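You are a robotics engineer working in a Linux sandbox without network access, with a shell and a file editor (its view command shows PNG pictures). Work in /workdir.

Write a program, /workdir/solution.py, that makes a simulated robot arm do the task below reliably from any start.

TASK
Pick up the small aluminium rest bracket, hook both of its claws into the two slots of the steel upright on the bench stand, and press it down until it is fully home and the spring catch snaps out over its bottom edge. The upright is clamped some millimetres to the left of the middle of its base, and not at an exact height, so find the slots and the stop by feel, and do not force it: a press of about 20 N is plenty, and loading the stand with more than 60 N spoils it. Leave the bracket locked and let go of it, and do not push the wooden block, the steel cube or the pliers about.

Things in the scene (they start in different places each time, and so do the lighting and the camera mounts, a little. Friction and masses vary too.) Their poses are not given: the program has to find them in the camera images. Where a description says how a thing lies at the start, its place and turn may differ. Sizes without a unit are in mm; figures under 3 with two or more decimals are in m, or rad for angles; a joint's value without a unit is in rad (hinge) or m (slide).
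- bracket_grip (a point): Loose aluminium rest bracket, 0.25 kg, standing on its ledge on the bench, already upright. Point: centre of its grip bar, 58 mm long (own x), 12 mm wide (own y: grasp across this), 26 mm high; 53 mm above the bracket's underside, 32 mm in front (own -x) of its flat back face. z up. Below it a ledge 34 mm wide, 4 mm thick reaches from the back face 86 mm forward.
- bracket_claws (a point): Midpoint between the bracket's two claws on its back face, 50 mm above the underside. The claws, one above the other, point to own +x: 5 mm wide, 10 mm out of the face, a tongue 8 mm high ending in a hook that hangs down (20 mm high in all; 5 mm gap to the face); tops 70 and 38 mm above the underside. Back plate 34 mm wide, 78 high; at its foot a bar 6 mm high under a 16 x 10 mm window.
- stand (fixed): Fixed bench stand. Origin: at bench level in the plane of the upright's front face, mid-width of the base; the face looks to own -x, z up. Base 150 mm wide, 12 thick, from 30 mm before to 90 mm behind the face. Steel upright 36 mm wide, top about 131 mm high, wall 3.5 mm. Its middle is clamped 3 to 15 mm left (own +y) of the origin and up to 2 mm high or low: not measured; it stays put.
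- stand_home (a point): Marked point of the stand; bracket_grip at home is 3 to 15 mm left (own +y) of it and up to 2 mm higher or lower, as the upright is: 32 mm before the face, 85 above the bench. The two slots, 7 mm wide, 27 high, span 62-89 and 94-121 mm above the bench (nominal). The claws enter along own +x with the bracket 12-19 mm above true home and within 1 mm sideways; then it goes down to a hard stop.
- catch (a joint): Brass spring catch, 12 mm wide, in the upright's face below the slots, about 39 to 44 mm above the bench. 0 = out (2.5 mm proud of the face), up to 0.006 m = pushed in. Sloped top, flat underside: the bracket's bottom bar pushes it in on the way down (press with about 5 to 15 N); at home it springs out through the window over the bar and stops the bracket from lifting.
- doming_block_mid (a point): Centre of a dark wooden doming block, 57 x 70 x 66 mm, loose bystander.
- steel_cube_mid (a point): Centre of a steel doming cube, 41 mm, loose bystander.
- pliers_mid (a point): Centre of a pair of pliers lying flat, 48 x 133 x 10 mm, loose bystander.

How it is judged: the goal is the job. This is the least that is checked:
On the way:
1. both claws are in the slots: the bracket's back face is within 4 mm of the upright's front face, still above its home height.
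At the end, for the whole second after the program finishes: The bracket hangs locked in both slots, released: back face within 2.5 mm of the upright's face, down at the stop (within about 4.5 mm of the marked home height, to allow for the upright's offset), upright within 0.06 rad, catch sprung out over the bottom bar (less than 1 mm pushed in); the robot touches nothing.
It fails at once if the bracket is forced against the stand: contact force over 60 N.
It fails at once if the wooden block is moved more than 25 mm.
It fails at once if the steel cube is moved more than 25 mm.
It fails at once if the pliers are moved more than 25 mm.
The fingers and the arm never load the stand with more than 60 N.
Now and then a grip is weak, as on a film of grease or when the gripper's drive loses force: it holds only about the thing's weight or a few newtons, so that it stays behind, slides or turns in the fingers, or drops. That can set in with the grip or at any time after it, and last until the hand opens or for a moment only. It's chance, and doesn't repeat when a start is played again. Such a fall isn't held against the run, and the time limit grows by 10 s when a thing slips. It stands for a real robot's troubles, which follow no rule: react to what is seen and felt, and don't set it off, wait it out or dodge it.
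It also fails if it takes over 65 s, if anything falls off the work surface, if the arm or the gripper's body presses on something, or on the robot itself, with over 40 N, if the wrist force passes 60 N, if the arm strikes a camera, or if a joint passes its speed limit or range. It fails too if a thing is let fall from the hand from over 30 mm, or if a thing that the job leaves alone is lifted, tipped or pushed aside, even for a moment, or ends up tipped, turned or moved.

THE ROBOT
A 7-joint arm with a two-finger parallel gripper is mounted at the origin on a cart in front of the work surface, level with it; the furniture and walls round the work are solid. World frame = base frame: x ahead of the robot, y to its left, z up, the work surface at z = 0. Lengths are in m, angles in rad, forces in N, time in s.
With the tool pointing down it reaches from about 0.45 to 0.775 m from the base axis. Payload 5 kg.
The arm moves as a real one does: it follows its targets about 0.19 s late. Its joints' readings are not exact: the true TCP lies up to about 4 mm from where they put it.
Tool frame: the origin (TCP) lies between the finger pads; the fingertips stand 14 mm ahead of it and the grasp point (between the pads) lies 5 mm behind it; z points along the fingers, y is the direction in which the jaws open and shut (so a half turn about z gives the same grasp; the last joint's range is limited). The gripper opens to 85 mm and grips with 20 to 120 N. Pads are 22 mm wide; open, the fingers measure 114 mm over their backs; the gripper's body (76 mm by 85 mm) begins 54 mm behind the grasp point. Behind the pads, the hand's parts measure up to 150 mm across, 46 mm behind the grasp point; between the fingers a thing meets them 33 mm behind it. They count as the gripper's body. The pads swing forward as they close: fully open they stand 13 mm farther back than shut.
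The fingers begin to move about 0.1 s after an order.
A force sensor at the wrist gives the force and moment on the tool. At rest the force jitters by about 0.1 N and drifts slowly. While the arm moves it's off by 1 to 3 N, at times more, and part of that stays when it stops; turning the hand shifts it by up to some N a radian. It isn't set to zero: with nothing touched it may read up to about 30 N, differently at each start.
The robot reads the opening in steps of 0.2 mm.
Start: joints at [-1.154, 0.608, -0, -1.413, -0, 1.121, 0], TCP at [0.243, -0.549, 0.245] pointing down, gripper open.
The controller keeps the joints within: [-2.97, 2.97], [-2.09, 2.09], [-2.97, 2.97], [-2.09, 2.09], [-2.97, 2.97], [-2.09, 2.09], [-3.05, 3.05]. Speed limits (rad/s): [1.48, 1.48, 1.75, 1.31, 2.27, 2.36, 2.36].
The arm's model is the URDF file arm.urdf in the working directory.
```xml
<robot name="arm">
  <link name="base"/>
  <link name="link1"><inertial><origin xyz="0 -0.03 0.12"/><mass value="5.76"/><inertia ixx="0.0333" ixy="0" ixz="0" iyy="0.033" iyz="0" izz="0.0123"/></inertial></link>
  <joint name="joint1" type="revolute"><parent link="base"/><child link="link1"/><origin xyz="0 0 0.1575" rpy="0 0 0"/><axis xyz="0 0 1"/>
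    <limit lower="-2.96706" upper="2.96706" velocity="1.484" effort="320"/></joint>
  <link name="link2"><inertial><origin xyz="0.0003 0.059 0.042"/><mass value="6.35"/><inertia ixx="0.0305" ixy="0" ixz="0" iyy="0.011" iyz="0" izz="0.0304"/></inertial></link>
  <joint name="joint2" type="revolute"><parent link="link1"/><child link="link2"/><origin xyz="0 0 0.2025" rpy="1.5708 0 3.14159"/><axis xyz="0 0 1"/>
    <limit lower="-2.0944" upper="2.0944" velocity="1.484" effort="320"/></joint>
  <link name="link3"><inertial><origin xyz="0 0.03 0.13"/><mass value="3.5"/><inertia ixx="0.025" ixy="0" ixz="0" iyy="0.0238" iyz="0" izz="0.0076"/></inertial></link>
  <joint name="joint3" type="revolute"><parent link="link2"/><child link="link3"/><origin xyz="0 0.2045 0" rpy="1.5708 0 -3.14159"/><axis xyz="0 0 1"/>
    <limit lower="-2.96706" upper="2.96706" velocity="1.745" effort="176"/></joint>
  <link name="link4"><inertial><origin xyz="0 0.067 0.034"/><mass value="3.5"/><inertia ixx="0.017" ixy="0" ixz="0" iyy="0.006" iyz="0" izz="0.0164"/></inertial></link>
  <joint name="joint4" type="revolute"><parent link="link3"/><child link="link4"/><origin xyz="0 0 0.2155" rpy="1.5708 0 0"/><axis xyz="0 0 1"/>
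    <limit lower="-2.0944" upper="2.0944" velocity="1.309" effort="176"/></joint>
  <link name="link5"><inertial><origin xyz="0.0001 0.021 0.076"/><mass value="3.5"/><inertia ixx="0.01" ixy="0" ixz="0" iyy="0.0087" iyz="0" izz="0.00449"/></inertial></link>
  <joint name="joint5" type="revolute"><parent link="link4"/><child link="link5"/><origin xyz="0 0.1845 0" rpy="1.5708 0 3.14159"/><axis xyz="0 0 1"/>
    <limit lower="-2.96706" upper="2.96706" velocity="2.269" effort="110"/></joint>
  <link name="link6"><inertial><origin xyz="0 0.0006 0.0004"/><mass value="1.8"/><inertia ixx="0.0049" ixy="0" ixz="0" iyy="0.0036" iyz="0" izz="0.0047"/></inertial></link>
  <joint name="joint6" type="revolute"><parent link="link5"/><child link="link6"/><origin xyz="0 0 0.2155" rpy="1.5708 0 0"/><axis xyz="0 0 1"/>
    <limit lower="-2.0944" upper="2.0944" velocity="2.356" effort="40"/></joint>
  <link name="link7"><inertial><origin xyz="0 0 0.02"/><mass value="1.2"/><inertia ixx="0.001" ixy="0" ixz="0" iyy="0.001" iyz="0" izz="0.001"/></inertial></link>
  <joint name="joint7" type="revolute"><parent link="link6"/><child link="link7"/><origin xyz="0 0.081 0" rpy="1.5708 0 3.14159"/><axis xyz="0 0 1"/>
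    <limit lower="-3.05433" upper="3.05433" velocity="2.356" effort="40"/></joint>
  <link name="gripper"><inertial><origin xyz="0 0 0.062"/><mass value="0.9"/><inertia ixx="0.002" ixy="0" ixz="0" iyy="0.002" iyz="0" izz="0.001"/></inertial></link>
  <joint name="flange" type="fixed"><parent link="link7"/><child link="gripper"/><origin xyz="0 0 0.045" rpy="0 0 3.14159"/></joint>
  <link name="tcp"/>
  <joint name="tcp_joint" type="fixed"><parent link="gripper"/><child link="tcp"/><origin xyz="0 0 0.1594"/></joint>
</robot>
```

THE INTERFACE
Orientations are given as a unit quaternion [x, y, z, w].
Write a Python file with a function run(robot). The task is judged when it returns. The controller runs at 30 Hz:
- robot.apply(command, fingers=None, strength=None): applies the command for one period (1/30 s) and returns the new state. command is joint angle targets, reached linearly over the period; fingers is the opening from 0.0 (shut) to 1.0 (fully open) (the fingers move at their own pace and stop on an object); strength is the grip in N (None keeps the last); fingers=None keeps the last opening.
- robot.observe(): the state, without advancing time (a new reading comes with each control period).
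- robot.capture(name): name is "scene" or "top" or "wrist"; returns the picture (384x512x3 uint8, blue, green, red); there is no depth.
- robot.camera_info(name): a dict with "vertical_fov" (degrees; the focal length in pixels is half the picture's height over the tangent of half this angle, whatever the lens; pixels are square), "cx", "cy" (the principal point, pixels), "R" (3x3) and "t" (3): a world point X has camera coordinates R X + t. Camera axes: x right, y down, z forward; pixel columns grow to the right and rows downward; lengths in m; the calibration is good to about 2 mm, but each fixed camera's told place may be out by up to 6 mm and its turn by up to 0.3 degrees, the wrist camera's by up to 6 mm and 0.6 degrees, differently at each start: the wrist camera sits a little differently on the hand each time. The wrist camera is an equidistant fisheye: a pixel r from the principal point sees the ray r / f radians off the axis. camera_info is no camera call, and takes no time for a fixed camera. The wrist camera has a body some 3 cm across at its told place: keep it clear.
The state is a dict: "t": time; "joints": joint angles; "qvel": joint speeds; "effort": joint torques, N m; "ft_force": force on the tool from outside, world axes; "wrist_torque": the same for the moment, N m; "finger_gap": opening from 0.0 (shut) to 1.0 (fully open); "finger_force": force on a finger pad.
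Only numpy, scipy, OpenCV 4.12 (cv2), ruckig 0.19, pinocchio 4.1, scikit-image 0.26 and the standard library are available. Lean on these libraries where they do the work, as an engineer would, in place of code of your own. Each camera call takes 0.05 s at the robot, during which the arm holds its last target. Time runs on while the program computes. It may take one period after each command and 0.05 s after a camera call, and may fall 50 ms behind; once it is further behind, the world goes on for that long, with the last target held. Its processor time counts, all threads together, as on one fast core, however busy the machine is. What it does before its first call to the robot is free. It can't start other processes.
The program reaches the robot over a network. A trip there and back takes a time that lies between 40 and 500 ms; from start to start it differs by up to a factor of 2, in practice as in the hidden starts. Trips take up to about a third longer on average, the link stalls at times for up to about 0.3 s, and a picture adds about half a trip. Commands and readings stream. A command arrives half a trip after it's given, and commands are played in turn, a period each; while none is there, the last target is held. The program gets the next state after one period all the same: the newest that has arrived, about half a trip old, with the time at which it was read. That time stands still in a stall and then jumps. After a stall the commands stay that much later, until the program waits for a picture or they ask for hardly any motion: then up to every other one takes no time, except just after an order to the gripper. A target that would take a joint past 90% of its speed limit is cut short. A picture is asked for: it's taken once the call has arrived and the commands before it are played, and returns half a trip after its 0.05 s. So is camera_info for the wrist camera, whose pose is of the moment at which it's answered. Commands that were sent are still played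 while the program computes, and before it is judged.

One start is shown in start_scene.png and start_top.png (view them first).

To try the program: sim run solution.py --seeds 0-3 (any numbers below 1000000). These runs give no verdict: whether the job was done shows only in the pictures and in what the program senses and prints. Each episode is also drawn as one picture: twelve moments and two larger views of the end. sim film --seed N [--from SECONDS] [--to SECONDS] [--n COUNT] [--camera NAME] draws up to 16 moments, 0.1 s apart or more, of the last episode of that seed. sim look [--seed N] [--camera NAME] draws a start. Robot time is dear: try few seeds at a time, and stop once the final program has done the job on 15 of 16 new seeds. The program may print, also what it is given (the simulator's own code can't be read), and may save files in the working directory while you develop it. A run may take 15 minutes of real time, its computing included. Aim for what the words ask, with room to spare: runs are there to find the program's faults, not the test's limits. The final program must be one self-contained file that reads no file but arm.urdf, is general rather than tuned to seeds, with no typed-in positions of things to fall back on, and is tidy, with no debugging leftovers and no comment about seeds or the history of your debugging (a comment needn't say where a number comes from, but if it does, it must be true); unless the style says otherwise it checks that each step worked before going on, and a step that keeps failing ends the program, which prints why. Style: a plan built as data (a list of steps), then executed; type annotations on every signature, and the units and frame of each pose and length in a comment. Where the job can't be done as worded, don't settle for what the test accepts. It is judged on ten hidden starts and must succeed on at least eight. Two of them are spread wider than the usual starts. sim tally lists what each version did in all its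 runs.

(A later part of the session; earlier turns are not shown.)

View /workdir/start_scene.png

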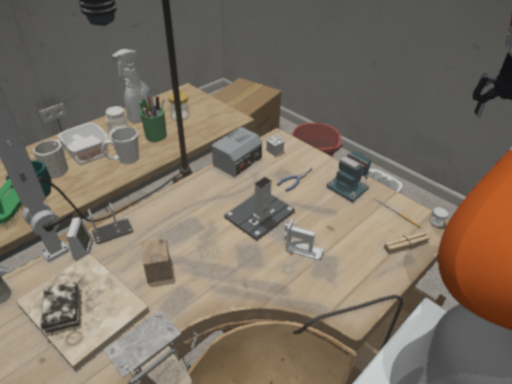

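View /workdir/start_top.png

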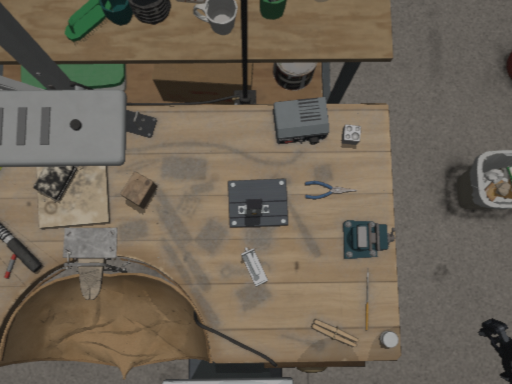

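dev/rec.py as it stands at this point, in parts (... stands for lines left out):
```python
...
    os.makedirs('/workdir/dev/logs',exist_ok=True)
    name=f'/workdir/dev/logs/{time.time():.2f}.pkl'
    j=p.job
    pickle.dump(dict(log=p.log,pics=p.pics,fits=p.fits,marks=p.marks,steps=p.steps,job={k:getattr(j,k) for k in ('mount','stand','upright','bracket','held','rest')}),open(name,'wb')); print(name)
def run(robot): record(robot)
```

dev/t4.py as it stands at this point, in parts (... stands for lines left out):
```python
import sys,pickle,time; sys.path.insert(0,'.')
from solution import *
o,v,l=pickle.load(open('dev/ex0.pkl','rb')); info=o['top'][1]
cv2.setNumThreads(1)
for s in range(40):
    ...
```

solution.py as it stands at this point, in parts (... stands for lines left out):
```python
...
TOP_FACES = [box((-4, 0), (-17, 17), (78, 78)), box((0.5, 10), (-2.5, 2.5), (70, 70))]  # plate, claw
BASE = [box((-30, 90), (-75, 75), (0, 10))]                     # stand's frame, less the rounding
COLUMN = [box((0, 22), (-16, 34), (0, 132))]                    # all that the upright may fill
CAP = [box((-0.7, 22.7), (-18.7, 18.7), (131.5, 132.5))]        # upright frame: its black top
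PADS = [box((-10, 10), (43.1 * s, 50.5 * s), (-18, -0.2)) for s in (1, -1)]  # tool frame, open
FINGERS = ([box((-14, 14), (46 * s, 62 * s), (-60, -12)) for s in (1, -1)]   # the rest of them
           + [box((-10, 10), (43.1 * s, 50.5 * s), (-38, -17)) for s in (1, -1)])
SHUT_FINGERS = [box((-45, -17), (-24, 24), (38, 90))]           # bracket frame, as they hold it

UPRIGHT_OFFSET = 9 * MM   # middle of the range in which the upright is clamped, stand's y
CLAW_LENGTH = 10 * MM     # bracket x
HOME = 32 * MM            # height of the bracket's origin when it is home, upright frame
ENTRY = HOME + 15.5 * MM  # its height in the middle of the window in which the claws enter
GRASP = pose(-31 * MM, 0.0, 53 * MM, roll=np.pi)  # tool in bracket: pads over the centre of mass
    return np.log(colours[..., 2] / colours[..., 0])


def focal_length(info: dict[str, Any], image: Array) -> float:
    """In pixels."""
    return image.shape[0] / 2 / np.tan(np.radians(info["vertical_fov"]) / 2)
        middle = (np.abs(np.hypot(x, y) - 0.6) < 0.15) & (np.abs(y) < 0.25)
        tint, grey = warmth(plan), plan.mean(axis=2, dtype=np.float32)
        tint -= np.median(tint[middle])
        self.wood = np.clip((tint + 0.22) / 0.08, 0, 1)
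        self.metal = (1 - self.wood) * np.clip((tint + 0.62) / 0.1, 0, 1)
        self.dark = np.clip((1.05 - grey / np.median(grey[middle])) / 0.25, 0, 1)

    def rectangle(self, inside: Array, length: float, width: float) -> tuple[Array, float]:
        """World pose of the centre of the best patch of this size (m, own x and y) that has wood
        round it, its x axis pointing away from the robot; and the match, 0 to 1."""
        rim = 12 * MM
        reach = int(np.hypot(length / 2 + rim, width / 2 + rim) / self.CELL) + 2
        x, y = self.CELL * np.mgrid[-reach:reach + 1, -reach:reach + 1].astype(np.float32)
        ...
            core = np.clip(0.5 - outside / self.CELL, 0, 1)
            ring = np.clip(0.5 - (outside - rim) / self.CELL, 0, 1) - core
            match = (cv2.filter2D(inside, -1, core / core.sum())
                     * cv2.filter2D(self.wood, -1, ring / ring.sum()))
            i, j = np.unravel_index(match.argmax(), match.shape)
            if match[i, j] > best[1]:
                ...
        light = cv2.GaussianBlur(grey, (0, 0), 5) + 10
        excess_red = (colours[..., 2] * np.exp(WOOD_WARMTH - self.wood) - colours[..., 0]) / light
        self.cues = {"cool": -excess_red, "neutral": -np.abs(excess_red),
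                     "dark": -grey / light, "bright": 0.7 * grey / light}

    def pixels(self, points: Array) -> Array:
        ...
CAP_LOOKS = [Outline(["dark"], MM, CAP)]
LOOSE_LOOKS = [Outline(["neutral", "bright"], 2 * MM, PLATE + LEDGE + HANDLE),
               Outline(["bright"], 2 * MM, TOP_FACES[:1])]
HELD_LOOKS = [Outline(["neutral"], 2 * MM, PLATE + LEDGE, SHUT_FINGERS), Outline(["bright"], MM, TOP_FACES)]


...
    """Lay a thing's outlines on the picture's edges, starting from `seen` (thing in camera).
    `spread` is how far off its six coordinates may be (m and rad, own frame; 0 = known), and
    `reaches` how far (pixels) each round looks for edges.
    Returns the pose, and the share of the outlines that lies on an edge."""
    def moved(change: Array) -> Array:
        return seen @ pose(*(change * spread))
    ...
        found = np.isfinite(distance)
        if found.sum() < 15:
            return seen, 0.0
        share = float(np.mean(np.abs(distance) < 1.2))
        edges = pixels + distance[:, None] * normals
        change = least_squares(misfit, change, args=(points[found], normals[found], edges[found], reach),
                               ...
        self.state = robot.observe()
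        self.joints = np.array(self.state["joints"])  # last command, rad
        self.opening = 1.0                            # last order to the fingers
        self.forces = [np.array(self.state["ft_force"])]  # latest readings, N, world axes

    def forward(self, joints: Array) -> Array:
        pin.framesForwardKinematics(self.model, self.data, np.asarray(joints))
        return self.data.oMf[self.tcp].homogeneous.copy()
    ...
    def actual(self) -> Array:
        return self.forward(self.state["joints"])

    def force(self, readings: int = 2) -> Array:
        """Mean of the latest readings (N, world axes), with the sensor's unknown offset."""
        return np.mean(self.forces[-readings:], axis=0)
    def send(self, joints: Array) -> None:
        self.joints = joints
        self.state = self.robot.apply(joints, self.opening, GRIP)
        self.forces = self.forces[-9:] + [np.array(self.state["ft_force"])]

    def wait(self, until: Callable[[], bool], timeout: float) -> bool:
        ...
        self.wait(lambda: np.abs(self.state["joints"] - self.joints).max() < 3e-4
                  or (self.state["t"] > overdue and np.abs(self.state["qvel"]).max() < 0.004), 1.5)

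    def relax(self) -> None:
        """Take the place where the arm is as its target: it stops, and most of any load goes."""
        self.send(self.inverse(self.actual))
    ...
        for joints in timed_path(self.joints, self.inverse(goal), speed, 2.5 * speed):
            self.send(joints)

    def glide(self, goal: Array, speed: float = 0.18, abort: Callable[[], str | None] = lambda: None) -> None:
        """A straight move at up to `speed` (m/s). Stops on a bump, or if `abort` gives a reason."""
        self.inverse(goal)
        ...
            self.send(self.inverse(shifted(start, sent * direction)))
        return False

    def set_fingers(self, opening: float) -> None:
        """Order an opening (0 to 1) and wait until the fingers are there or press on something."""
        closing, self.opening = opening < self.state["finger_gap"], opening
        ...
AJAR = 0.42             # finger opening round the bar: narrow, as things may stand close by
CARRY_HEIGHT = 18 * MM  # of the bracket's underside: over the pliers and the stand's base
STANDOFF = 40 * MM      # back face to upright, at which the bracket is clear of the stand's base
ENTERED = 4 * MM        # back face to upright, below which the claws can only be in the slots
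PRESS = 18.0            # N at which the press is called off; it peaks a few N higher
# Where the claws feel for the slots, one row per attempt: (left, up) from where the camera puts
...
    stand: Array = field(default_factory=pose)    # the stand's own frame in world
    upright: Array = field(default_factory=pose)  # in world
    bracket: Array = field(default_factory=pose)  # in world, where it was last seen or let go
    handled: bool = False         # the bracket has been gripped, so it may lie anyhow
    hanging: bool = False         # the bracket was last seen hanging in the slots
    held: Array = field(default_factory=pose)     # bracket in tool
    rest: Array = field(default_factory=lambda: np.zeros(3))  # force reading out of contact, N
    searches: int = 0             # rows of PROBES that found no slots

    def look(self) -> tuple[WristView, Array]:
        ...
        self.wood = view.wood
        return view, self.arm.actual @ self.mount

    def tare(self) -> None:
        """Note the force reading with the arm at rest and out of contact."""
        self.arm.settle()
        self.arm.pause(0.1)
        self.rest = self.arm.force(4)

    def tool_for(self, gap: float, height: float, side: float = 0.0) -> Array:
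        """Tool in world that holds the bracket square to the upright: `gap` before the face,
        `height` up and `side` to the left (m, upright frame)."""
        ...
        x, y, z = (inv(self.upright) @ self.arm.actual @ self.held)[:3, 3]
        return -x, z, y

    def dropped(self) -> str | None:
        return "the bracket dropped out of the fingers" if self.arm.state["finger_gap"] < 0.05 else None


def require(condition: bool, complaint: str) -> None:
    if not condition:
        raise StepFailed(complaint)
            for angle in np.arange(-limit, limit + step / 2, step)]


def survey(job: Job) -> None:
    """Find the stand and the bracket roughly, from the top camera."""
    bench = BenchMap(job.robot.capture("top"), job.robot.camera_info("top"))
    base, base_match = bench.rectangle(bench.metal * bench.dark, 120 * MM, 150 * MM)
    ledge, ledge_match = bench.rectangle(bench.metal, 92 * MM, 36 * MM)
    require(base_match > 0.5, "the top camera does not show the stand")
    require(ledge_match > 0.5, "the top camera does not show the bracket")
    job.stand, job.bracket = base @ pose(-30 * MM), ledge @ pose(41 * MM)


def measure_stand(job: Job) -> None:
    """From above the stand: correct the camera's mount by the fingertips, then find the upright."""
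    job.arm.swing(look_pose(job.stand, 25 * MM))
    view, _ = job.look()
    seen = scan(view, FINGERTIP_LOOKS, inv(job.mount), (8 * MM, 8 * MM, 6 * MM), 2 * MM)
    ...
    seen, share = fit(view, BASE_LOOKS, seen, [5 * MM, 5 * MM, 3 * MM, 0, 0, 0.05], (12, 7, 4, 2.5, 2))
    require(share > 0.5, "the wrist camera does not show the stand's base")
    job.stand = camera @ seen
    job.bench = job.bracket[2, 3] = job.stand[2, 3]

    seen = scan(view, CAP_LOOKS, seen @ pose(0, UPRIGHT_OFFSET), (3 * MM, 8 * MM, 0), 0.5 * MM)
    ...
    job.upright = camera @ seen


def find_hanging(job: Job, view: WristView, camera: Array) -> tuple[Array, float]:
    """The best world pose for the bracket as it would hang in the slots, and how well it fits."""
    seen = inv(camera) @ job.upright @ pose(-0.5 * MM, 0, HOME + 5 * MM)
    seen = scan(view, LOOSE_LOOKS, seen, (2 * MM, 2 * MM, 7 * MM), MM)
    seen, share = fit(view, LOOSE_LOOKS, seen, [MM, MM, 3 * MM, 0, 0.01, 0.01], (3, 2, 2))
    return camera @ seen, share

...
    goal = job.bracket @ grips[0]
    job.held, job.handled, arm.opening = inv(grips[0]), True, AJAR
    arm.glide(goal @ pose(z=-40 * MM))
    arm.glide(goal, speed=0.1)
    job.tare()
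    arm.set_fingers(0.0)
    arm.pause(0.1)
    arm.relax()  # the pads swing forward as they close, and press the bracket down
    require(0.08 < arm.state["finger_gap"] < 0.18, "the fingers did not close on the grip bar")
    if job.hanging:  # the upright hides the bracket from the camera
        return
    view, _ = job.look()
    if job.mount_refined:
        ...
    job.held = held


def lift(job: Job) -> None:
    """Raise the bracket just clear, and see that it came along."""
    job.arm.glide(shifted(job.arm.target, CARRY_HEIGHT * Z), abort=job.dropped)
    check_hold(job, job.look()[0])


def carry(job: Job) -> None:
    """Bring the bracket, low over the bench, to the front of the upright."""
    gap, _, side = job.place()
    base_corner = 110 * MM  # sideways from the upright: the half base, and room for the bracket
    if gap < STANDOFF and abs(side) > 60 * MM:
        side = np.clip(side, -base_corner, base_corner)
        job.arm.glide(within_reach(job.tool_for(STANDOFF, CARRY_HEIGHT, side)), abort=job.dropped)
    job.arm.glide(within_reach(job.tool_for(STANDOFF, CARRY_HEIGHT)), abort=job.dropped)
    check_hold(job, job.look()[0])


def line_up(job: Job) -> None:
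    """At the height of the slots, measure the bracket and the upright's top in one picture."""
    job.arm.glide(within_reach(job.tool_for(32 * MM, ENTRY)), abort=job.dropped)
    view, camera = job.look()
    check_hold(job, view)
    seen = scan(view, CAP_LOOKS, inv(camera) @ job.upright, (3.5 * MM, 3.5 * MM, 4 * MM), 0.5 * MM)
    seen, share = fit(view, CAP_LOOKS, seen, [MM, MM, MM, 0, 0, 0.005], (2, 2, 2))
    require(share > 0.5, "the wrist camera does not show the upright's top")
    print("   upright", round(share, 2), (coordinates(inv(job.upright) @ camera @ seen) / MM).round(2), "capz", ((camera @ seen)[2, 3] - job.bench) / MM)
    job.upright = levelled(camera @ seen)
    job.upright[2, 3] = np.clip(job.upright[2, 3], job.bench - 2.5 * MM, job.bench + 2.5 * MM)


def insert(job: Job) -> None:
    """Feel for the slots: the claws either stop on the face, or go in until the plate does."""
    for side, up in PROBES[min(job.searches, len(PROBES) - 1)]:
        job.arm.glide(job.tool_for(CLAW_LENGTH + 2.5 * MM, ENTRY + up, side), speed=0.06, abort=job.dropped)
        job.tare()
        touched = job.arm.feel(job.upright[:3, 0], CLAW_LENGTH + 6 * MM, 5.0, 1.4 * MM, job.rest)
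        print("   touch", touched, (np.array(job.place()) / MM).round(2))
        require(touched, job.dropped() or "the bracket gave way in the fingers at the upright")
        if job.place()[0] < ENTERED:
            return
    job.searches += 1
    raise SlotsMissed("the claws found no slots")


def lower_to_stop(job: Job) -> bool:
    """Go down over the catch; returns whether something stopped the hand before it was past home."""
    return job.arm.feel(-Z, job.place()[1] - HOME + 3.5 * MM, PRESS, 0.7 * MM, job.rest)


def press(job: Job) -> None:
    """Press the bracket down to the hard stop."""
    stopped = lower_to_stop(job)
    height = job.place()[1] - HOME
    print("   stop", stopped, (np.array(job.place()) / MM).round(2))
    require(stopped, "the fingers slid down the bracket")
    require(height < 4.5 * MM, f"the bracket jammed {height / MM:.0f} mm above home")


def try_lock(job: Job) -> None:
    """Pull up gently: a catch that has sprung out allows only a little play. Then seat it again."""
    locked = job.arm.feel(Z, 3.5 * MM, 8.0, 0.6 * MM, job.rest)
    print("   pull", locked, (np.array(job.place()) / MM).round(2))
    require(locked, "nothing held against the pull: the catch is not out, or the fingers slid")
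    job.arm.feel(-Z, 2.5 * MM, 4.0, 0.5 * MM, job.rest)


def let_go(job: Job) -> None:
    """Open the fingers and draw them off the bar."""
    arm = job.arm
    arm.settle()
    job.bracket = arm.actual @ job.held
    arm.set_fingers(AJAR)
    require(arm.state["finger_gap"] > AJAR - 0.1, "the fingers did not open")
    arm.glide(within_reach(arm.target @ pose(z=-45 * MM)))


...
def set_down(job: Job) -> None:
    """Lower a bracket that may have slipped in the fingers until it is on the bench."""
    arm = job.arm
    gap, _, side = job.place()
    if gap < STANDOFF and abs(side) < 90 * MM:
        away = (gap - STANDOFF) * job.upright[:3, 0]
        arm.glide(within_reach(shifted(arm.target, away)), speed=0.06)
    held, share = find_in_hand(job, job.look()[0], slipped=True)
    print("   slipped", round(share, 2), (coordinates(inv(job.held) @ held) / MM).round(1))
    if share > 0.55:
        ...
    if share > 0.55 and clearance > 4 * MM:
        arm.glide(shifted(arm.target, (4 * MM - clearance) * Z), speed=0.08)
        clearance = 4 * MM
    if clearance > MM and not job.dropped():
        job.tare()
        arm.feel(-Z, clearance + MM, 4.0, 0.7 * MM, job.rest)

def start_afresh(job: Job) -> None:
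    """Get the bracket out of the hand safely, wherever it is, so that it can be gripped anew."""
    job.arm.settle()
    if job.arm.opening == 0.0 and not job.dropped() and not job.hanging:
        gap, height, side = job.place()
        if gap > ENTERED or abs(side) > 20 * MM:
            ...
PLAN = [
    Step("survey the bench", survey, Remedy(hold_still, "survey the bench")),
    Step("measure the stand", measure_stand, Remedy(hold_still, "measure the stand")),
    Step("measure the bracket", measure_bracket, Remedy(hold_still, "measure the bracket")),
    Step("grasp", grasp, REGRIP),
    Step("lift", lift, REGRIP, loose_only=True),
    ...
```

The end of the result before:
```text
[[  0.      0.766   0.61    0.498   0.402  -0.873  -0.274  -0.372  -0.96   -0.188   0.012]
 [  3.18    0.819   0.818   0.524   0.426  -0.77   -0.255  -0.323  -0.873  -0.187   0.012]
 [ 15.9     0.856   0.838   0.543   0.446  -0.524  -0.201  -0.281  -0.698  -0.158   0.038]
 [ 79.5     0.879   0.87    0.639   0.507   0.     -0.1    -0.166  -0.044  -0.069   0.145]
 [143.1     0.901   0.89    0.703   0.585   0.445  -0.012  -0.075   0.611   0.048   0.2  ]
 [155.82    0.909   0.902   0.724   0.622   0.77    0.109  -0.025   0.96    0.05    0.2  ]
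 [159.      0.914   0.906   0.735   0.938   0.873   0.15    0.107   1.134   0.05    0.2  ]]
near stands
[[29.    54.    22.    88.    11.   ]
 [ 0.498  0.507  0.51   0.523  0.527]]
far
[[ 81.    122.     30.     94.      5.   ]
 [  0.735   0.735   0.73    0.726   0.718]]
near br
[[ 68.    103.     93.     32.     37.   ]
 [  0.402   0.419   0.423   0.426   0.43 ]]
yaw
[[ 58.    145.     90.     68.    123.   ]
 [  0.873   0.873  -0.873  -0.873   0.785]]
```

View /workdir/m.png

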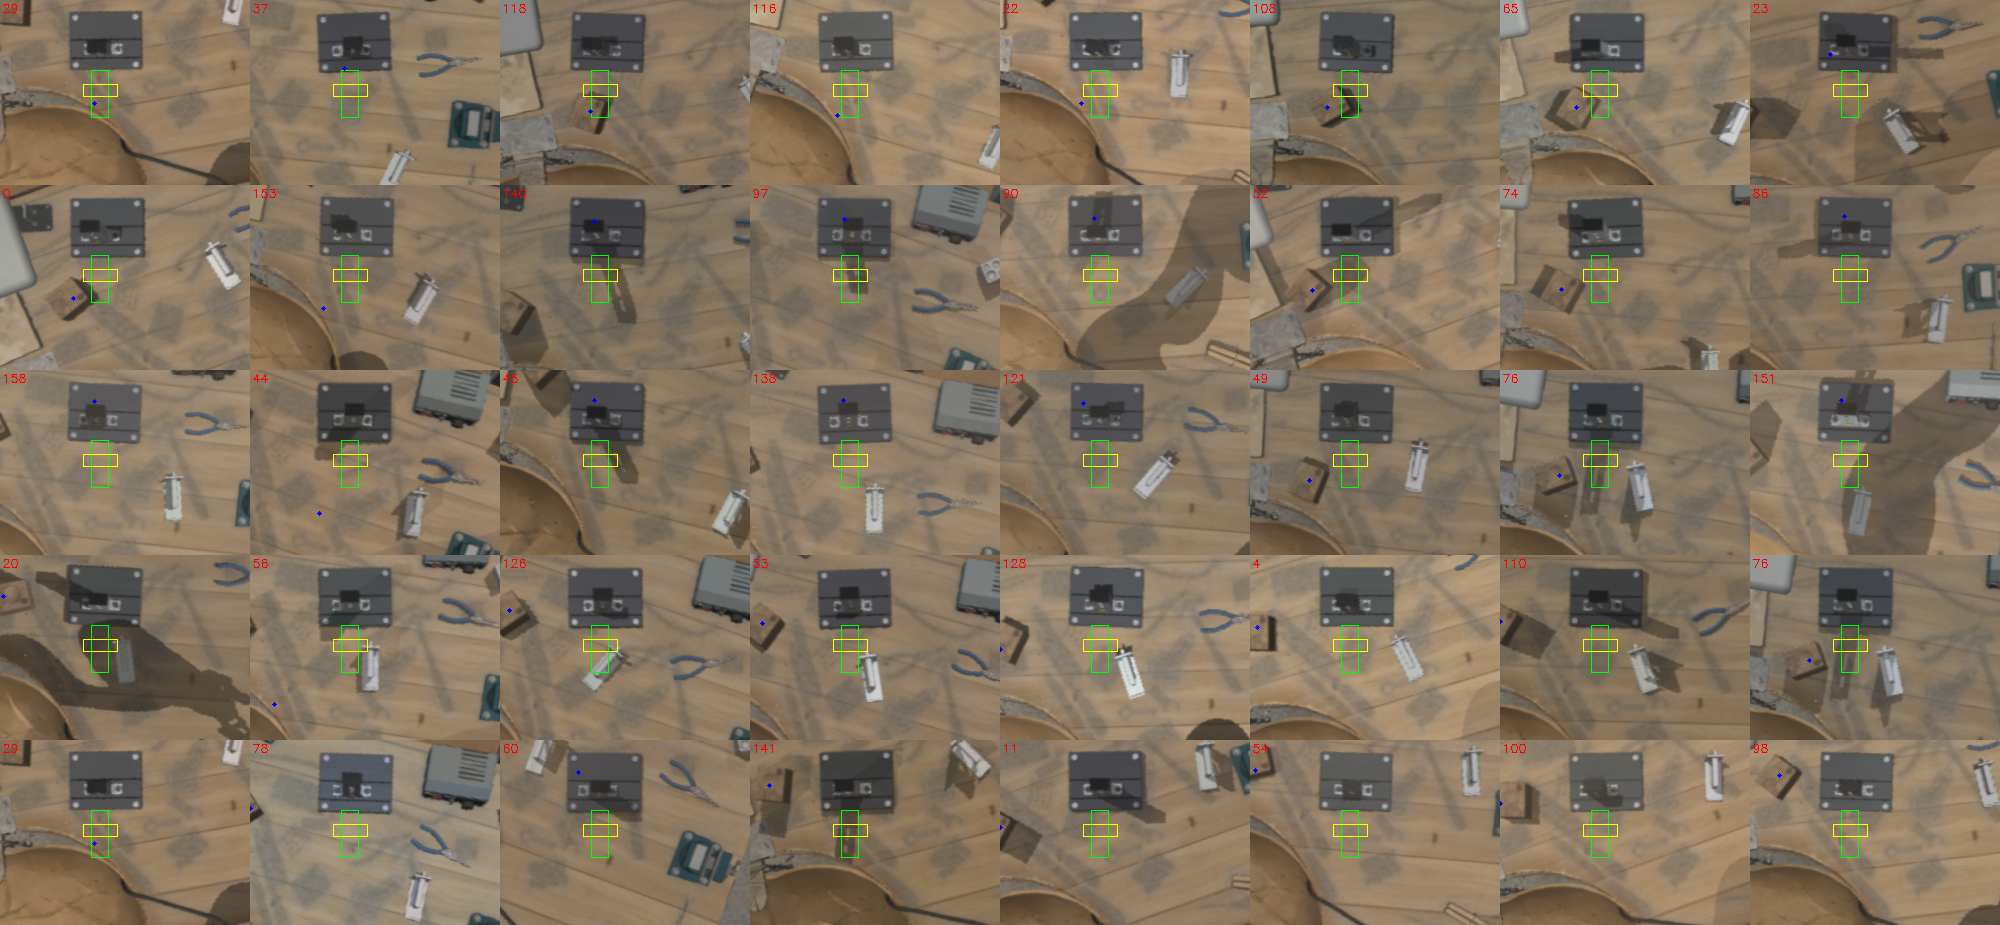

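```bash
cd /workdir; python3 -c "
import cv2,numpy as np
a=[cv2.resize(cv2.imread(f'dev/top/{s}.png')[110:250,110:280],None,fx=3,fy=3,interpolation=cv2.INTER_CUBIC) for s in (118,108,65,52)]
b=[cv2.resize(cv2.imread(f'dev/top/{s}.png')[70:350,90:430],None,fx=1.5,fy=1.5,interpolation=cv2.INTER_CUBIC) for s in (60,29,68,78)]
cv2.imwrite('m.png',np.vstack([np.hstack(a),np.hstack(b)]))
"; sim look --seed 118
```

View /workdir/m.png

```text
picture: /workdir/pics/look_175.png
```

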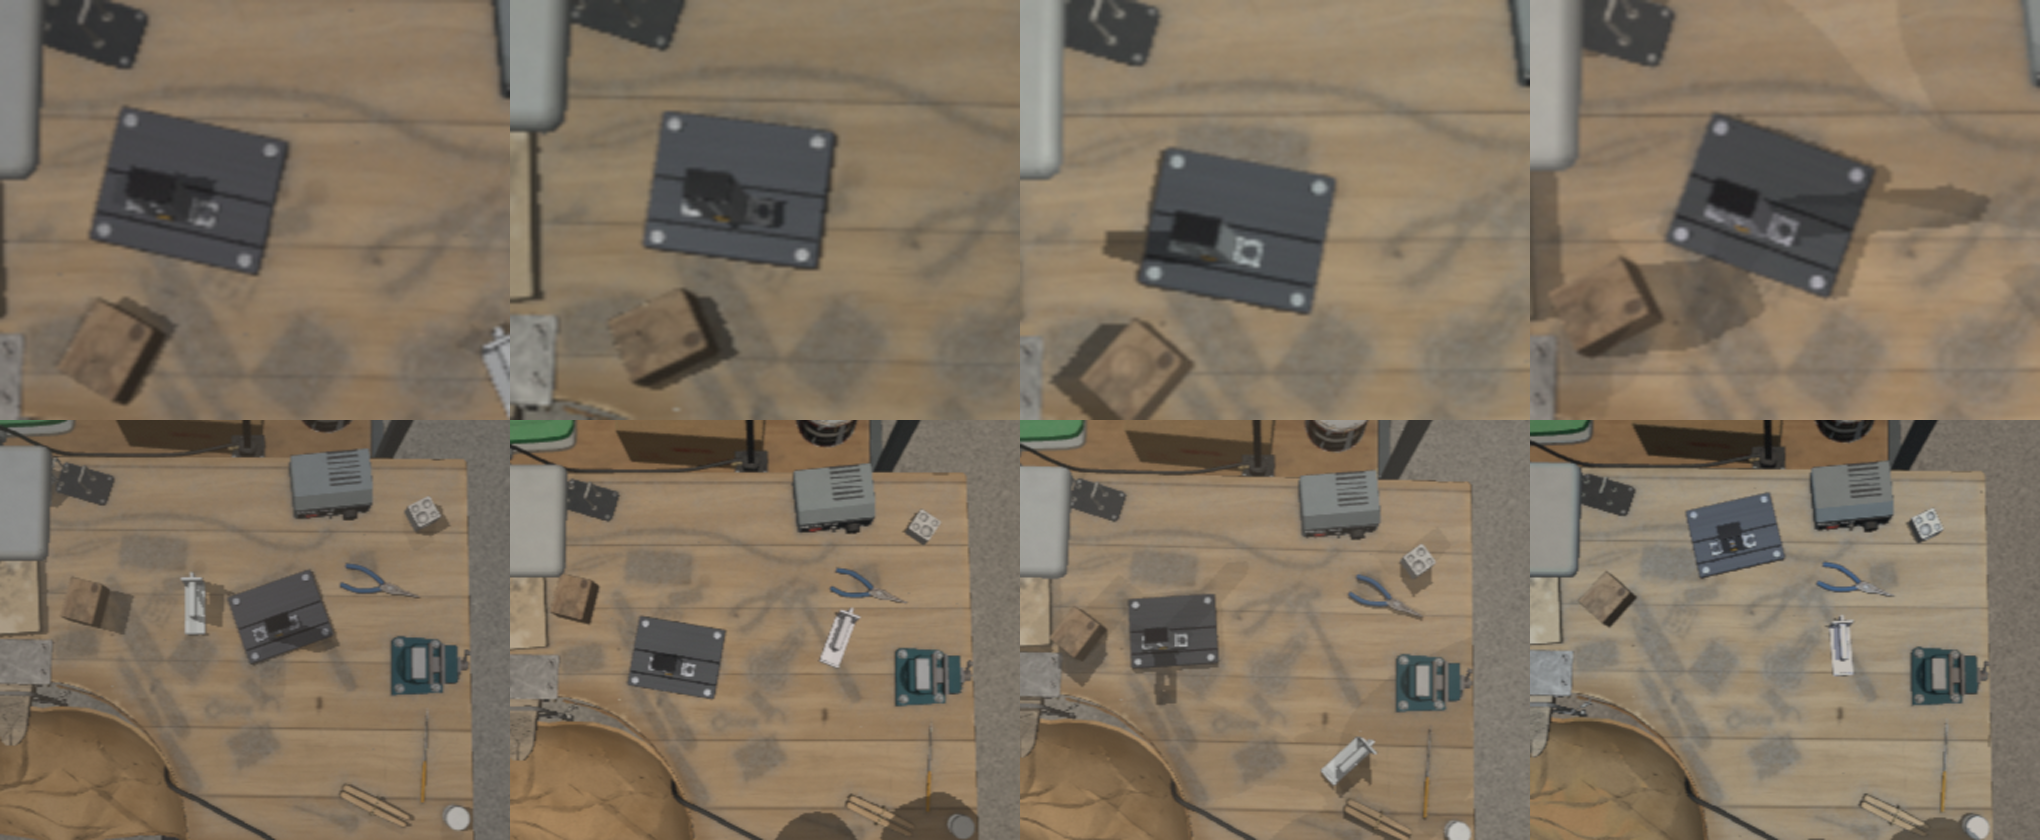

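```bash
cd /workdir; cat > dev/t8.py <<'EOF'
import sys; sys.path.insert(0,'.')
from solution import *
ts=[]
for s in (118,108,65,52,20,23,78,6,17,25,90,151):
    im=cv2.imread(f'dev/top/{s}.png')[100:330,90:400]; g=cv2.GaussianBlur(im.astype(np.float32),(0,0),1)+2
    a=np.log(g[...,2]/g[...,1]); b=np.log(g[...,1]/g[...,0]); c=a-.6*b; c-=np.median(c); w=warmth(im); w-=np.median(w)
    ts.append(np.vstack([im,cv2.cvtColor(np.clip(128+c*1200,0,255).astype(np.uint8),8)]))
    if s==78: print(w[115:140:4,203:212].round(2))
cv2.imwrite('m.png',np.vstack([np.hstack(ts[:6]),np.hstack(ts[6:])]))
EOF
python3 dev/t8.py
```

View /workdir/m.png

```text
[[-0.31 -0.34 -0.34 -0.3  -0.22 -0.18 -0.18 -0.22 -0.21]
 [-0.31 -0.34 -0.34 -0.3  -0.22 -0.19 -0.17 -0.19 -0.2 ]
 [-0.24 -0.31 -0.34 -0.32 -0.29 -0.22 -0.18 -0.17 -0.21]
 [-0.23 -0.31 -0.34 -0.33 -0.3  -0.22 -0.18 -0.18 -0.22]
 [-0.17 -0.17 -0.17 -0.17 -0.17 -0.17 -0.17 -0.17 -0.17]
 [-0.17 -0.17 -0.17 -0.17 -0.17 -0.17 -0.17 -0.17 -0.17]
 [-0.21 -0.22 -0.2  -0.18 -0.18 -0.18 -0.18 -0.18 -0.19]]
```

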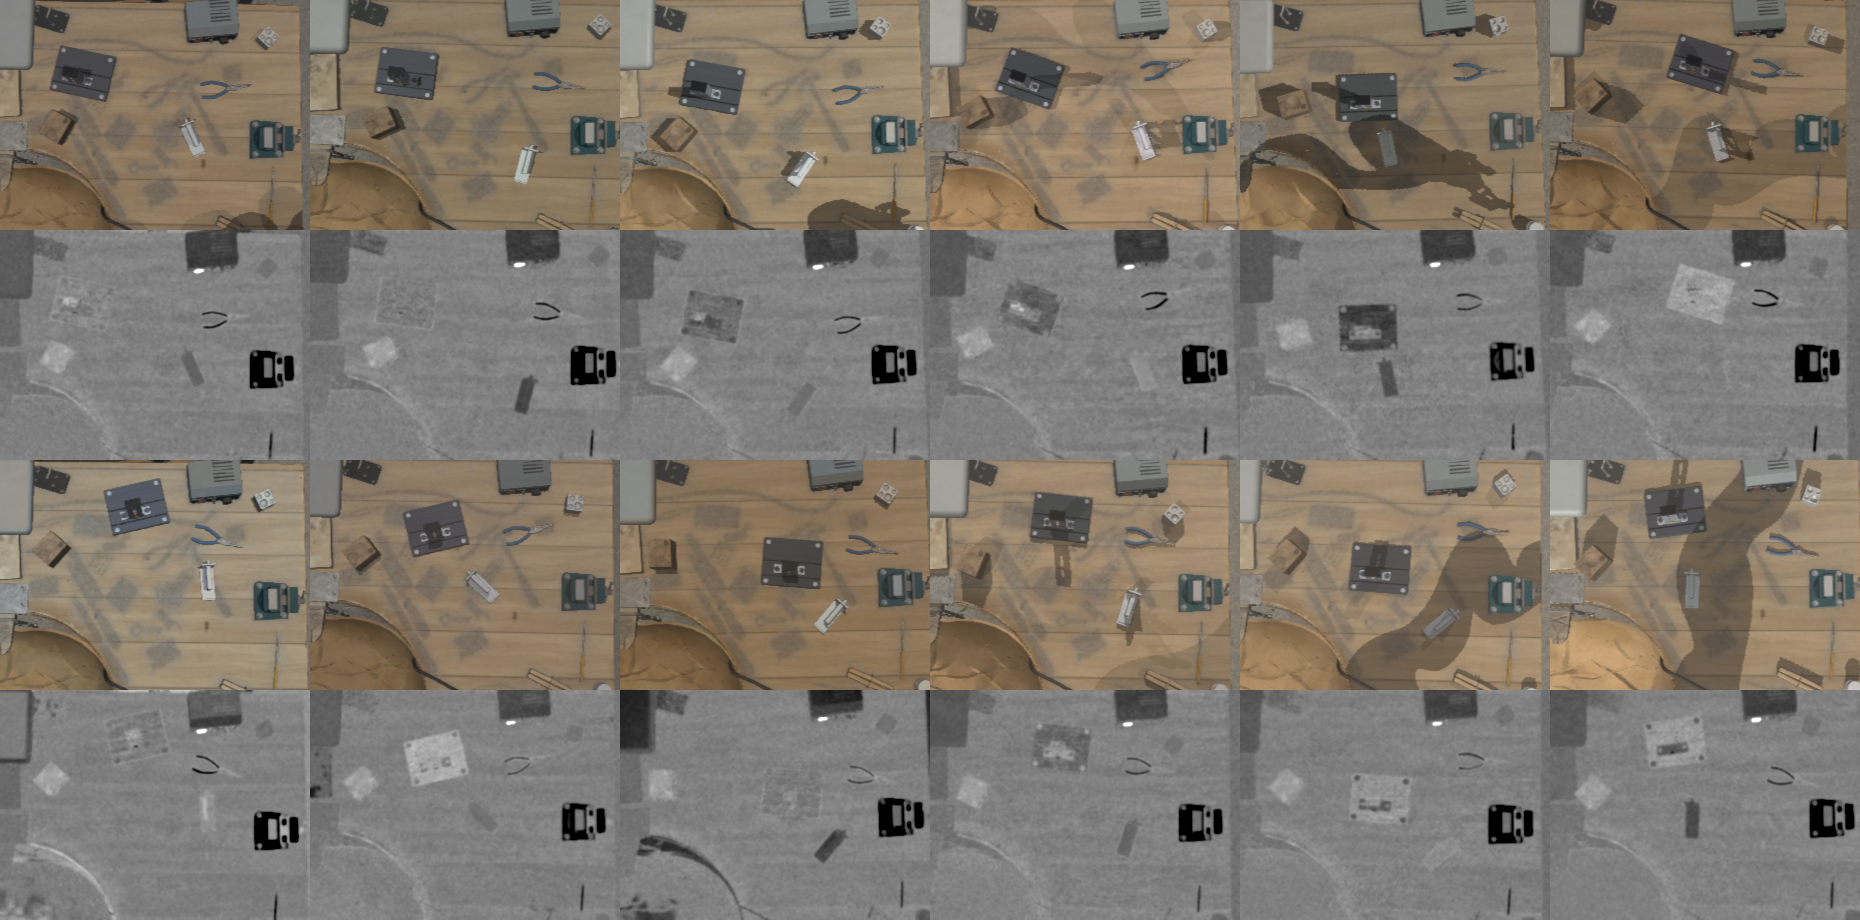

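```bash
cd /workdir; python3 - <<'EOF'
s=open('solution.py').read()
def rep(a,b,n=1):
    global s
    assert s.count(a)>=1,a
    s=s.replace(a,b)
def between(a,b,new):
    global s
    i=s.index(a); j=s.index(b,i); s=s[:i]+new+s[j:]
rep("(131.5, 132.5))]","(130.3, 131.3))]")
rep("SHUT_FINGERS = [","BLOCK = [box((-28.5, 28.5), (-35, 35), (0, 66))]                # its own frame, on the bench\nSHUT_FINGERS = [")
rep('''def focal_length(''','''def redness(image: Array) -> Array:
    """A hue that tells the wooden block from the bench, in light and shadow."""
    blue, green, red = cv2.split(np.log(cv2.GaussianBlur(image.astype(np.float32), (0, 0), 1.0) + 2.0))
    return red - 1.6 * green + 0.6 * blue


def focal_length(''')
rep('''        self.wood = np.clip((tint + 0.22) / 0.08, 0, 1)
''','''        washed_out = np.clip((plan.min(axis=2).astype(np.float32) - 195) / 15, 0, 1)
        self.wood = np.clip((tint + 0.22) / 0.08, 0, 1) * (1 - washed_out)
''')
rep('''
    def rectangle(self, inside: Array, length: float, width: float) -> tuple[Array, float]:
        """World pose of the centre of the best patch of this size (m, own x and y) that has wood
        round it, its x axis pointing away from the robot; and the match, 0 to 1."""''','''        hue = redness(plan)
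        self.reddish = self.wood * np.clip((hue - np.median(hue[middle]) - 0.01) / 0.02, 0, 1)

    def rectangle(self, inside: Array, around: Array, length: float, width: float) -> tuple[Array, float]:
        """World pose of the centre of the best patch of this size (m, own x and y) and these looks,
        its x axis pointing away from the robot; and the match, 0 to 1."""''')
rep("cv2.filter2D(self.wood, -1, ring","cv2.filter2D(around, -1, ring")
rep('''"dark": -grey / light, "bright": 0.7 * grey / light}''','''"dark": -grey / light, "bright": 0.7 * grey / light, "reddish": 8 * redness(image)}''')
rep('''HELD_LOOKS = [''','''HANGING_LOOKS = [Outline(["neutral", "bright"], 2 * MM, PLATE[:1] + LEDGE + HANDLE), LOOSE_LOOKS[1]]
BLOCK_LOOKS = [Outline(["reddish"], 2 * MM, BLOCK)]
HELD_LOOKS = [''')
rep("and the share of the outlines that lies on an edge.","and the share of the first outline that lies on an edge.")
rep("np.mean(np.abs(distance) < 1.2))","np.mean(np.abs(matches[0][3]) < 1.2))")
rep('''        self.forces = [np.array(self.state["ft_force"])]  # latest readings, N, world axes
''','''        self.forces = [np.array(self.state["ft_force"])]  # latest readings, N, world axes
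        self.unloaded = self.forces[0]                    # the reading out of contact
''')
between("    def force(self","    def send(",'''    def load(self) -> Array:
        """The force on the tool (N, world axes), counted from the last tare."""
        return np.mean(self.forces[-2:], axis=0) - self.unloaded

    def lost_grip(self) -> str | None:
        """Why the fingers, though ordered shut, do not hold the bracket firmly; None if they do."""
        if self.opening > 0.0:
            return None
        if self.state["finger_gap"] < 0.05:
            return "the fingers are empty"
        return "the grip has gone weak" if self.state["finger_force"] < GRIP / 3 else None

''')
rep("self.forces[-9:] +","self.forces[-3:] +")
rep('''    def relax(self)''','''    def tare(self) -> None:
        """Note the force reading at rest and out of contact: its offset changes with each move."""
        self.settle()
        self.pause(0.1)
        self.unloaded = np.mean(self.forces, axis=0)

    def relax(self)''')
between("    def glide(","    def set_fingers(",'''    def glide(self, goal: Array, speed: float = 0.18, mind_grip: bool = False) -> None:
        """A straight move at up to `speed` (m/s), bent only where it would leave the arm's reach.
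        Fails on a bump and, if it is to mind the grip, on losing that."""
        goal = within_reach(goal)
        self.inverse(goal)
        start, bump = self.target, BUMP + np.linalg.norm(self.load())
        shift, turn = goal[:3, 3] - start[:3, 3], pin.log3(goal[:3, :3] @ start[:3, :3].T)
        rate = np.array([1 / max(np.linalg.norm(shift) / speed, np.linalg.norm(turn) / 1.2, 1e-3)])  # 1/s
        for (share,) in timed_path(np.zeros(1), np.ones(1), rate, 4 * rate):
            waypoint = shifted(start, share * shift)
            waypoint[:3, :3] = pin.exp3(share * turn) @ start[:3, :3]
            self.send(self.inverse(within_reach(waypoint)))
            if np.linalg.norm(self.load()) > bump:
                self.relax()
                raise StepFailed("the hand bumped into something")
            if mind_grip and self.lost_grip():
                raise StepFailed(self.lost_grip())

    def feel(self, direction: Array, travel: float, limit: float, lead: float, mind_grip: bool = False) -> bool:
        """Creep along a world direction, for at most `travel` (m), until the force against it is
        `limit` (N); returns whether it came to that. The target never gets more than `lead` (m)
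        ahead of the last reading, so the stiff arm cannot build up much force however late the
        readings are."""
        start, sent = self.target, 0.0
        deadline = self.state["t"] + 2.0 + travel / lead
        while self.state["t"] < deadline:
            reached = (self.actual[:3, 3] - start[:3, 3]) @ direction
            if -self.load() @ direction > limit:
                self.send(self.inverse(shifted(start, reached * direction)))
                return True
            if mind_grip and self.lost_grip():
                raise StepFailed(self.lost_grip())
            if reached > travel - 0.2 * MM:
                break
            sent = max(sent, min(sent + lead / 6, reached + lead, travel))
            self.send(self.inverse(shifted(start, sent * direction)))
        return False

''')
rep('''ENTERED = 4 * MM ''','''POISED = 13.5 * MM      # back face to upright, at which the claws are just clear of the face
ENTERED = 4 * MM ''')
rep('''    rest: Array = field(default_factory=lambda: np.zeros(3))  # force reading out of contact, N
''','')
rep('''    handled: bool''','''    block: Array = field(default_factory=pose)    # the wooden block's own frame in world
    lane: float = 0.0             # upright y, m, at which there is room to stand off from the face
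    handled: bool''')
between("    def tare(self) -> None:\n        \"\"\"Note the force reading with","    def tool_for(","")
between("    def dropped(","def require(",'''    def room(self, bracket: Array) -> float:
        """Distance (m) in plan view from the block to the bracket, at this world pose."""
        x, y = np.meshgrid(np.linspace(-86, 10, 33), np.linspace(-17, 17, 13))  # mm, bracket frame
        points = transform(inv(self.block) @ bracket, MM * np.c_[x.ravel(), y.ravel(), 0 * x.ravel()])
        outside = np.maximum(np.abs(points) - BLOCK[0].max(axis=0), 0)
        return float(np.linalg.norm(outside[:, :2], axis=1).min())


''')
between("def survey(","def measure_stand(",'''def survey(job: Job) -> None:
    """Find the stand, the bracket and the block roughly, from the top camera."""
    bench = BenchMap(job.robot.capture("top"), job.robot.camera_info("top"))
    base, base_match = bench.rectangle(bench.metal * bench.dark, bench.wood, 120 * MM, 150 * MM)
    ledge, ledge_match = bench.rectangle(bench.metal, bench.wood, 92 * MM, 36 * MM)
    job.block, block_match = bench.rectangle(bench.reddish, 1 - bench.reddish, 63 * MM, 76 * MM)
    require(base_match > 0.5, "the top camera does not show the stand")
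    require(ledge_match > 0.5, "the top camera does not show the bracket")
    require(block_match > 0.3, "the top camera does not show the wooden block")
    job.stand, job.bracket = base @ pose(-30 * MM), ledge @ pose(41 * MM)


''')
rep("job.bench = job.bracket[2, 3] = job.stand[2, 3]","job.bench = job.block[2, 3] = job.stand[2, 3]")
rep('''def find_hanging(''','''def choose_lane(job: Job) -> None:
    """The block is taller than the bracket's ledge will be, and may stand right before the upright.
    If it is near, measure it; then pick a line of approach that leaves room for the fingers too."""
    if job.room(job.upright @ pose(-STANDOFF)) < 50 * MM:
        job.arm.swing(look_pose(job.upright, 140 * MM))
        view, camera = job.look()
        seen = scan(view, BLOCK_LOOKS, inv(camera) @ job.block, (20 * MM, 20 * MM, 0), 4 * MM,
                    turns_about(0 * X, "yaw", np.pi / 2, 0.1))
        seen, share = fit(view, BLOCK_LOOKS, seen, [3 * MM, 3 * MM, 0, 0, 0, 0.1], (7, 4, 3))
        print("   block", round(share, 2), (coordinates(inv(job.block) @ camera @ seen) / MM).round(1), job.room(job.upright @ pose(-POISED)) / MM)
        if share > 0.3:
            job.block = camera @ seen
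    print("   room", job.room(job.upright @ pose(-POISED)) / MM)
    require(job.room(job.upright @ pose(-POISED)) > 0, "the wooden block stands where the bracket has to go")
    require(np.hypot(*(job.upright @ pose(-POISED) @ GRASP)[:2, 3]) > MIN_REACH, "the stand is too near the robot")
    away = -np.sign((inv(job.upright) @ job.block)[1, 3])
    for job.lane in away * MM * np.arange(0, 71, 10):
        if job.room(job.upright @ pose(-STANDOFF, job.lane)) > 25 * MM:
            break
    print("   lane", job.lane / MM)


def find_hanging(''')
rep('''    seen = scan(view, LOOSE_LOOKS, seen, (2 * MM, 2 * MM, 7 * MM), MM)
    seen, share = fit(view, LOOSE_LOOKS, seen, [MM,''','''    seen = scan(view, HANGING_LOOKS, seen, (3 * MM, 2 * MM, 7 * MM), MM)
    seen, share = fit(view, HANGING_LOOKS, seen, [MM,''')
rep("    arm.glide(goal, speed=0.1)\n    job.tare()","    arm.glide(goal, speed=0.1)\n    arm.tare()")
rep('''    require(0.08 < arm.state["finger_gap"] < 0.18, "the fingers did not close on the grip bar")
''','''    require(0.08 < arm.state["finger_gap"] < 0.18, "the fingers did not close on the grip bar")
    require(not arm.lost_grip(), "the grip is weak")
''')
between("def lift(","def lower_to_stop(",'''def lift(job: Job) -> None:
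    """Raise the bracket just clear, and see that it came along."""
    job.arm.glide(shifted(job.arm.target, CARRY_HEIGHT * Z), mind_grip=True)
    check_hold(job, job.look()[0])


def carry(job: Job) -> None:
    """Bring the bracket to the front of the upright: low, where a fall does no harm, and round the
    stand's base; high only if the block is in that way."""
    gap, _, side = job.place()
    route = [job.tool_for(STANDOFF, CARRY_HEIGHT, job.lane)]  # tool in world
    if gap < STANDOFF and abs(side) > 75 * MM:
        corner = np.clip(side, -110 * MM, 110 * MM)  # half the base, and room for the bracket
        route.insert(0, job.tool_for(STANDOFF, CARRY_HEIGHT, corner))
    swept = [pin.SE3.Interpolate(pin.SE3(start), pin.SE3(end), share).homogeneous
             for start, end in itertools.pairwise([job.arm.target, *route]) for share in np.linspace(0, 1, 12)]
    room = [job.room(tool @ job.held) for tool in swept]
    if min(room) < min(20 * MM, room[0] - MM, room[-1] - MM):
        route = [shifted(tool, BLOCK[0][:, 2].max() * Z) for tool in (job.arm.target, *route)] + route[-1:]
    for tool in route:
        job.arm.glide(tool, mind_grip=True)
    check_hold(job, job.look()[0])


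def slide_to(job: Job, gap: float, side: float, mind_grip: bool) -> None:
    """Move the held bracket level, to this gap and side (m, as in Job.tool_for)."""
    x, y, _ = (inv(job.upright) @ job.arm.target @ job.held)[:3, 3]
    job.arm.glide(shifted(job.arm.target, job.upright[:3, :3] @ (-gap - x, side - y, 0)), 0.06, mind_grip)


def back_off(job: Job, gap: float, mind_grip: bool) -> None:
    """From the face, draw the claws clear, and go by way of the lane to this gap (m)."""
    if job.lane:
        slide_to(job, POISED, job.place()[2], mind_grip)
        slide_to(job, POISED, job.lane, mind_grip)
    slide_to(job, gap, job.lane or job.place()[2], mind_grip)


def line_up(job: Job) -> None:
    """At the height of the slots, measure the bracket and the upright's top in one picture."""
    job.arm.glide(job.tool_for(32 * MM, ENTRY, job.lane), mind_grip=True)
    view, camera = job.look()
    check_hold(job, view)
    seen = scan(view, CAP_LOOKS, inv(camera) @ job.upright, (3.5 * MM, 3.5 * MM, 4 * MM), 0.5 * MM)
    seen, share = fit(view, CAP_LOOKS, seen, [MM, MM, MM, 0, 0, 0.005], (2, 2, 2))
    require(share > 0.5, "the wrist camera does not show the upright's top")
    print("   upright", round(share, 2), (coordinates(inv(job.upright) @ camera @ seen) / MM).round(2), "capz", ((camera @ seen)[2, 3] - job.bench) / MM)
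    job.upright = levelled(camera @ seen)
    job.upright[2, 3] = np.clip(job.upright[2, 3], job.bench - 2.5 * MM, job.bench + 2.5 * MM)
    if job.lane:
        slide_to(job, POISED, job.lane, mind_grip=True)


def insert(job: Job) -> None:
    """Feel for the slots: the claws either stop on the face, or go in until the plate does."""
    for side, up in PROBES[min(job.searches, len(PROBES) - 1)]:
        job.arm.glide(job.tool_for(POISED, ENTRY + up, side), speed=0.06, mind_grip=True)
        job.arm.tare()
        touched = job.arm.feel(job.upright[:3, 0], POISED + 3.5 * MM, 5.0, 1.4 * MM, mind_grip=True)
        print("   touch", touched, (np.array(job.place()) / MM).round(2))
        require(touched, "the bracket gave way in the fingers")
        if job.place()[0] < ENTERED:
            return
    job.searches += 1
    back_off(job, 32 * MM, mind_grip=True)
    raise SlotsMissed("the claws found no slots")


''')
rep(", job.rest)",")")
rep("    arm.glide(within_reach(arm.target @ pose(z=-45 * MM)))","    arm.glide(arm.target @ pose(z=-45 * MM))")
between("    gap, _, side = job.place()\n    if gap < STANDOFF and abs(side) < 90","    held, share = find_in_hand(job, job.look()[0], slipped",'''    gap, height, _ = job.place()
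    if gap < STANDOFF - 5 * MM and abs(height - ENTRY) < 15 * MM:
        back_off(job, STANDOFF, mind_grip=False)
''')
rep('''    if clearance > MM and not job.dropped():
        job.tare()''','''    if clearance > MM and job.in_fingers():
        arm.tare()''')
rep("if job.arm.opening == 0.0 and not job.dropped() and not job.hanging:","if job.in_fingers() and not job.hanging:")
rep('''    def room(self''','''    def in_fingers(self) -> bool:
        return self.arm.opening == 0.0 and self.arm.state["finger_gap"] > 0.05

    def room(self''')
rep('''    Step("measure the bracket",''','''    Step("choose a lane", choose_lane, Remedy(hold_still, "choose a lane")),
    Step("measure the bracket",''')
rep("CLAW_LENGTH = 10 * MM     # bracket x\n","")
open('solution.py','w').write(s)
s=open('dev/rec.py').read()
s=s.replace("('mount','stand','upright','bracket','held','rest')}","('mount','stand','upright','bracket','held','block')}|{'rest':j.arm.unloaded}")
open('dev/rec.py','w').write(s)
EOF
cat > dev/t4.py <<'EOF'
import sys,pickle,time; sys.path.insert(0,'.')
from solution import *
o,v,l=pickle.load(open('dev/ex0.pkl','rb')); info=o['top'][1]
cv2.setNumThreads(1); r=[]
for s in range(160):
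    b=BenchMap(cv2.imread(f'dev/top/{s}.png'),info)
    A=b.rectangle(b.metal*b.dark,b.wood,.12,.15); B=b.rectangle(b.metal,b.wood,.092,.036); C=b.rectangle(b.reddish,1-b.reddish,.063,.076)
    r.append([s,A[1],B[1],C[1],*A[0][:2,3],*B[0][:2,3],*C[0][:2,3]])
r=np.array(r); np.set_printoptions(precision=3,suppress=True,linewidth=150)
print(np.quantile(r,[0,.02,.1,.5,.9,.98,1],axis=0))
for k in (1,2,3): print(r[np.argsort(r[:,k])[:3]])
EOF
python3 dev/t4.py
```

```text
[[  0.      0.766   0.61    0.406   0.516  -0.105   0.348  -0.279   0.501  -0.108]
 [  3.18    0.819   0.818   0.47    0.546  -0.068   0.382  -0.227   0.52   -0.096]
 [ 15.9     0.856   0.838   0.522   0.573  -0.015   0.42   -0.198   0.546   0.21 ]
 [ 79.5     0.879   0.87    0.647   0.662   0.06    0.483  -0.111   0.588   0.243]
 [143.1     0.901   0.89    0.696   0.729   0.111   0.561  -0.009   0.64    0.267]
 [155.82    0.909   0.902   0.723   0.749   0.134   0.59    0.036   0.9     0.281]
 [159.      0.914   0.906   0.743   0.765   0.174   0.885   0.039   0.9     0.288]]
[[ 71.      0.766   0.845   0.406   0.672   0.051   0.48   -0.138   0.603   0.216]
 [151.      0.803   0.882   0.519   0.711   0.051   0.513   0.006   0.582   0.258]
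 [117.      0.811   0.83    0.675   0.582   0.021   0.474  -0.135   0.657   0.204]]
[[ 78.      0.881   0.61    0.662   0.726   0.024   0.885  -0.279   0.615   0.24 ]
 [ 97.      0.872   0.789   0.554   0.693   0.009   0.399  -0.18    0.576   0.261]
 [143.      0.857   0.806   0.504   0.69    0.051   0.453  -0.132   0.588   0.258]]
[[ 71.      0.766   0.845   0.406   0.672   0.051   0.48   -0.138   0.603   0.216]
 [121.      0.873   0.892   0.441   0.615   0.054   0.492  -0.054   0.618   0.249]
 [ 60.      0.894   0.846   0.446   0.588  -0.105   0.603   0.039   0.609   0.228]]
```

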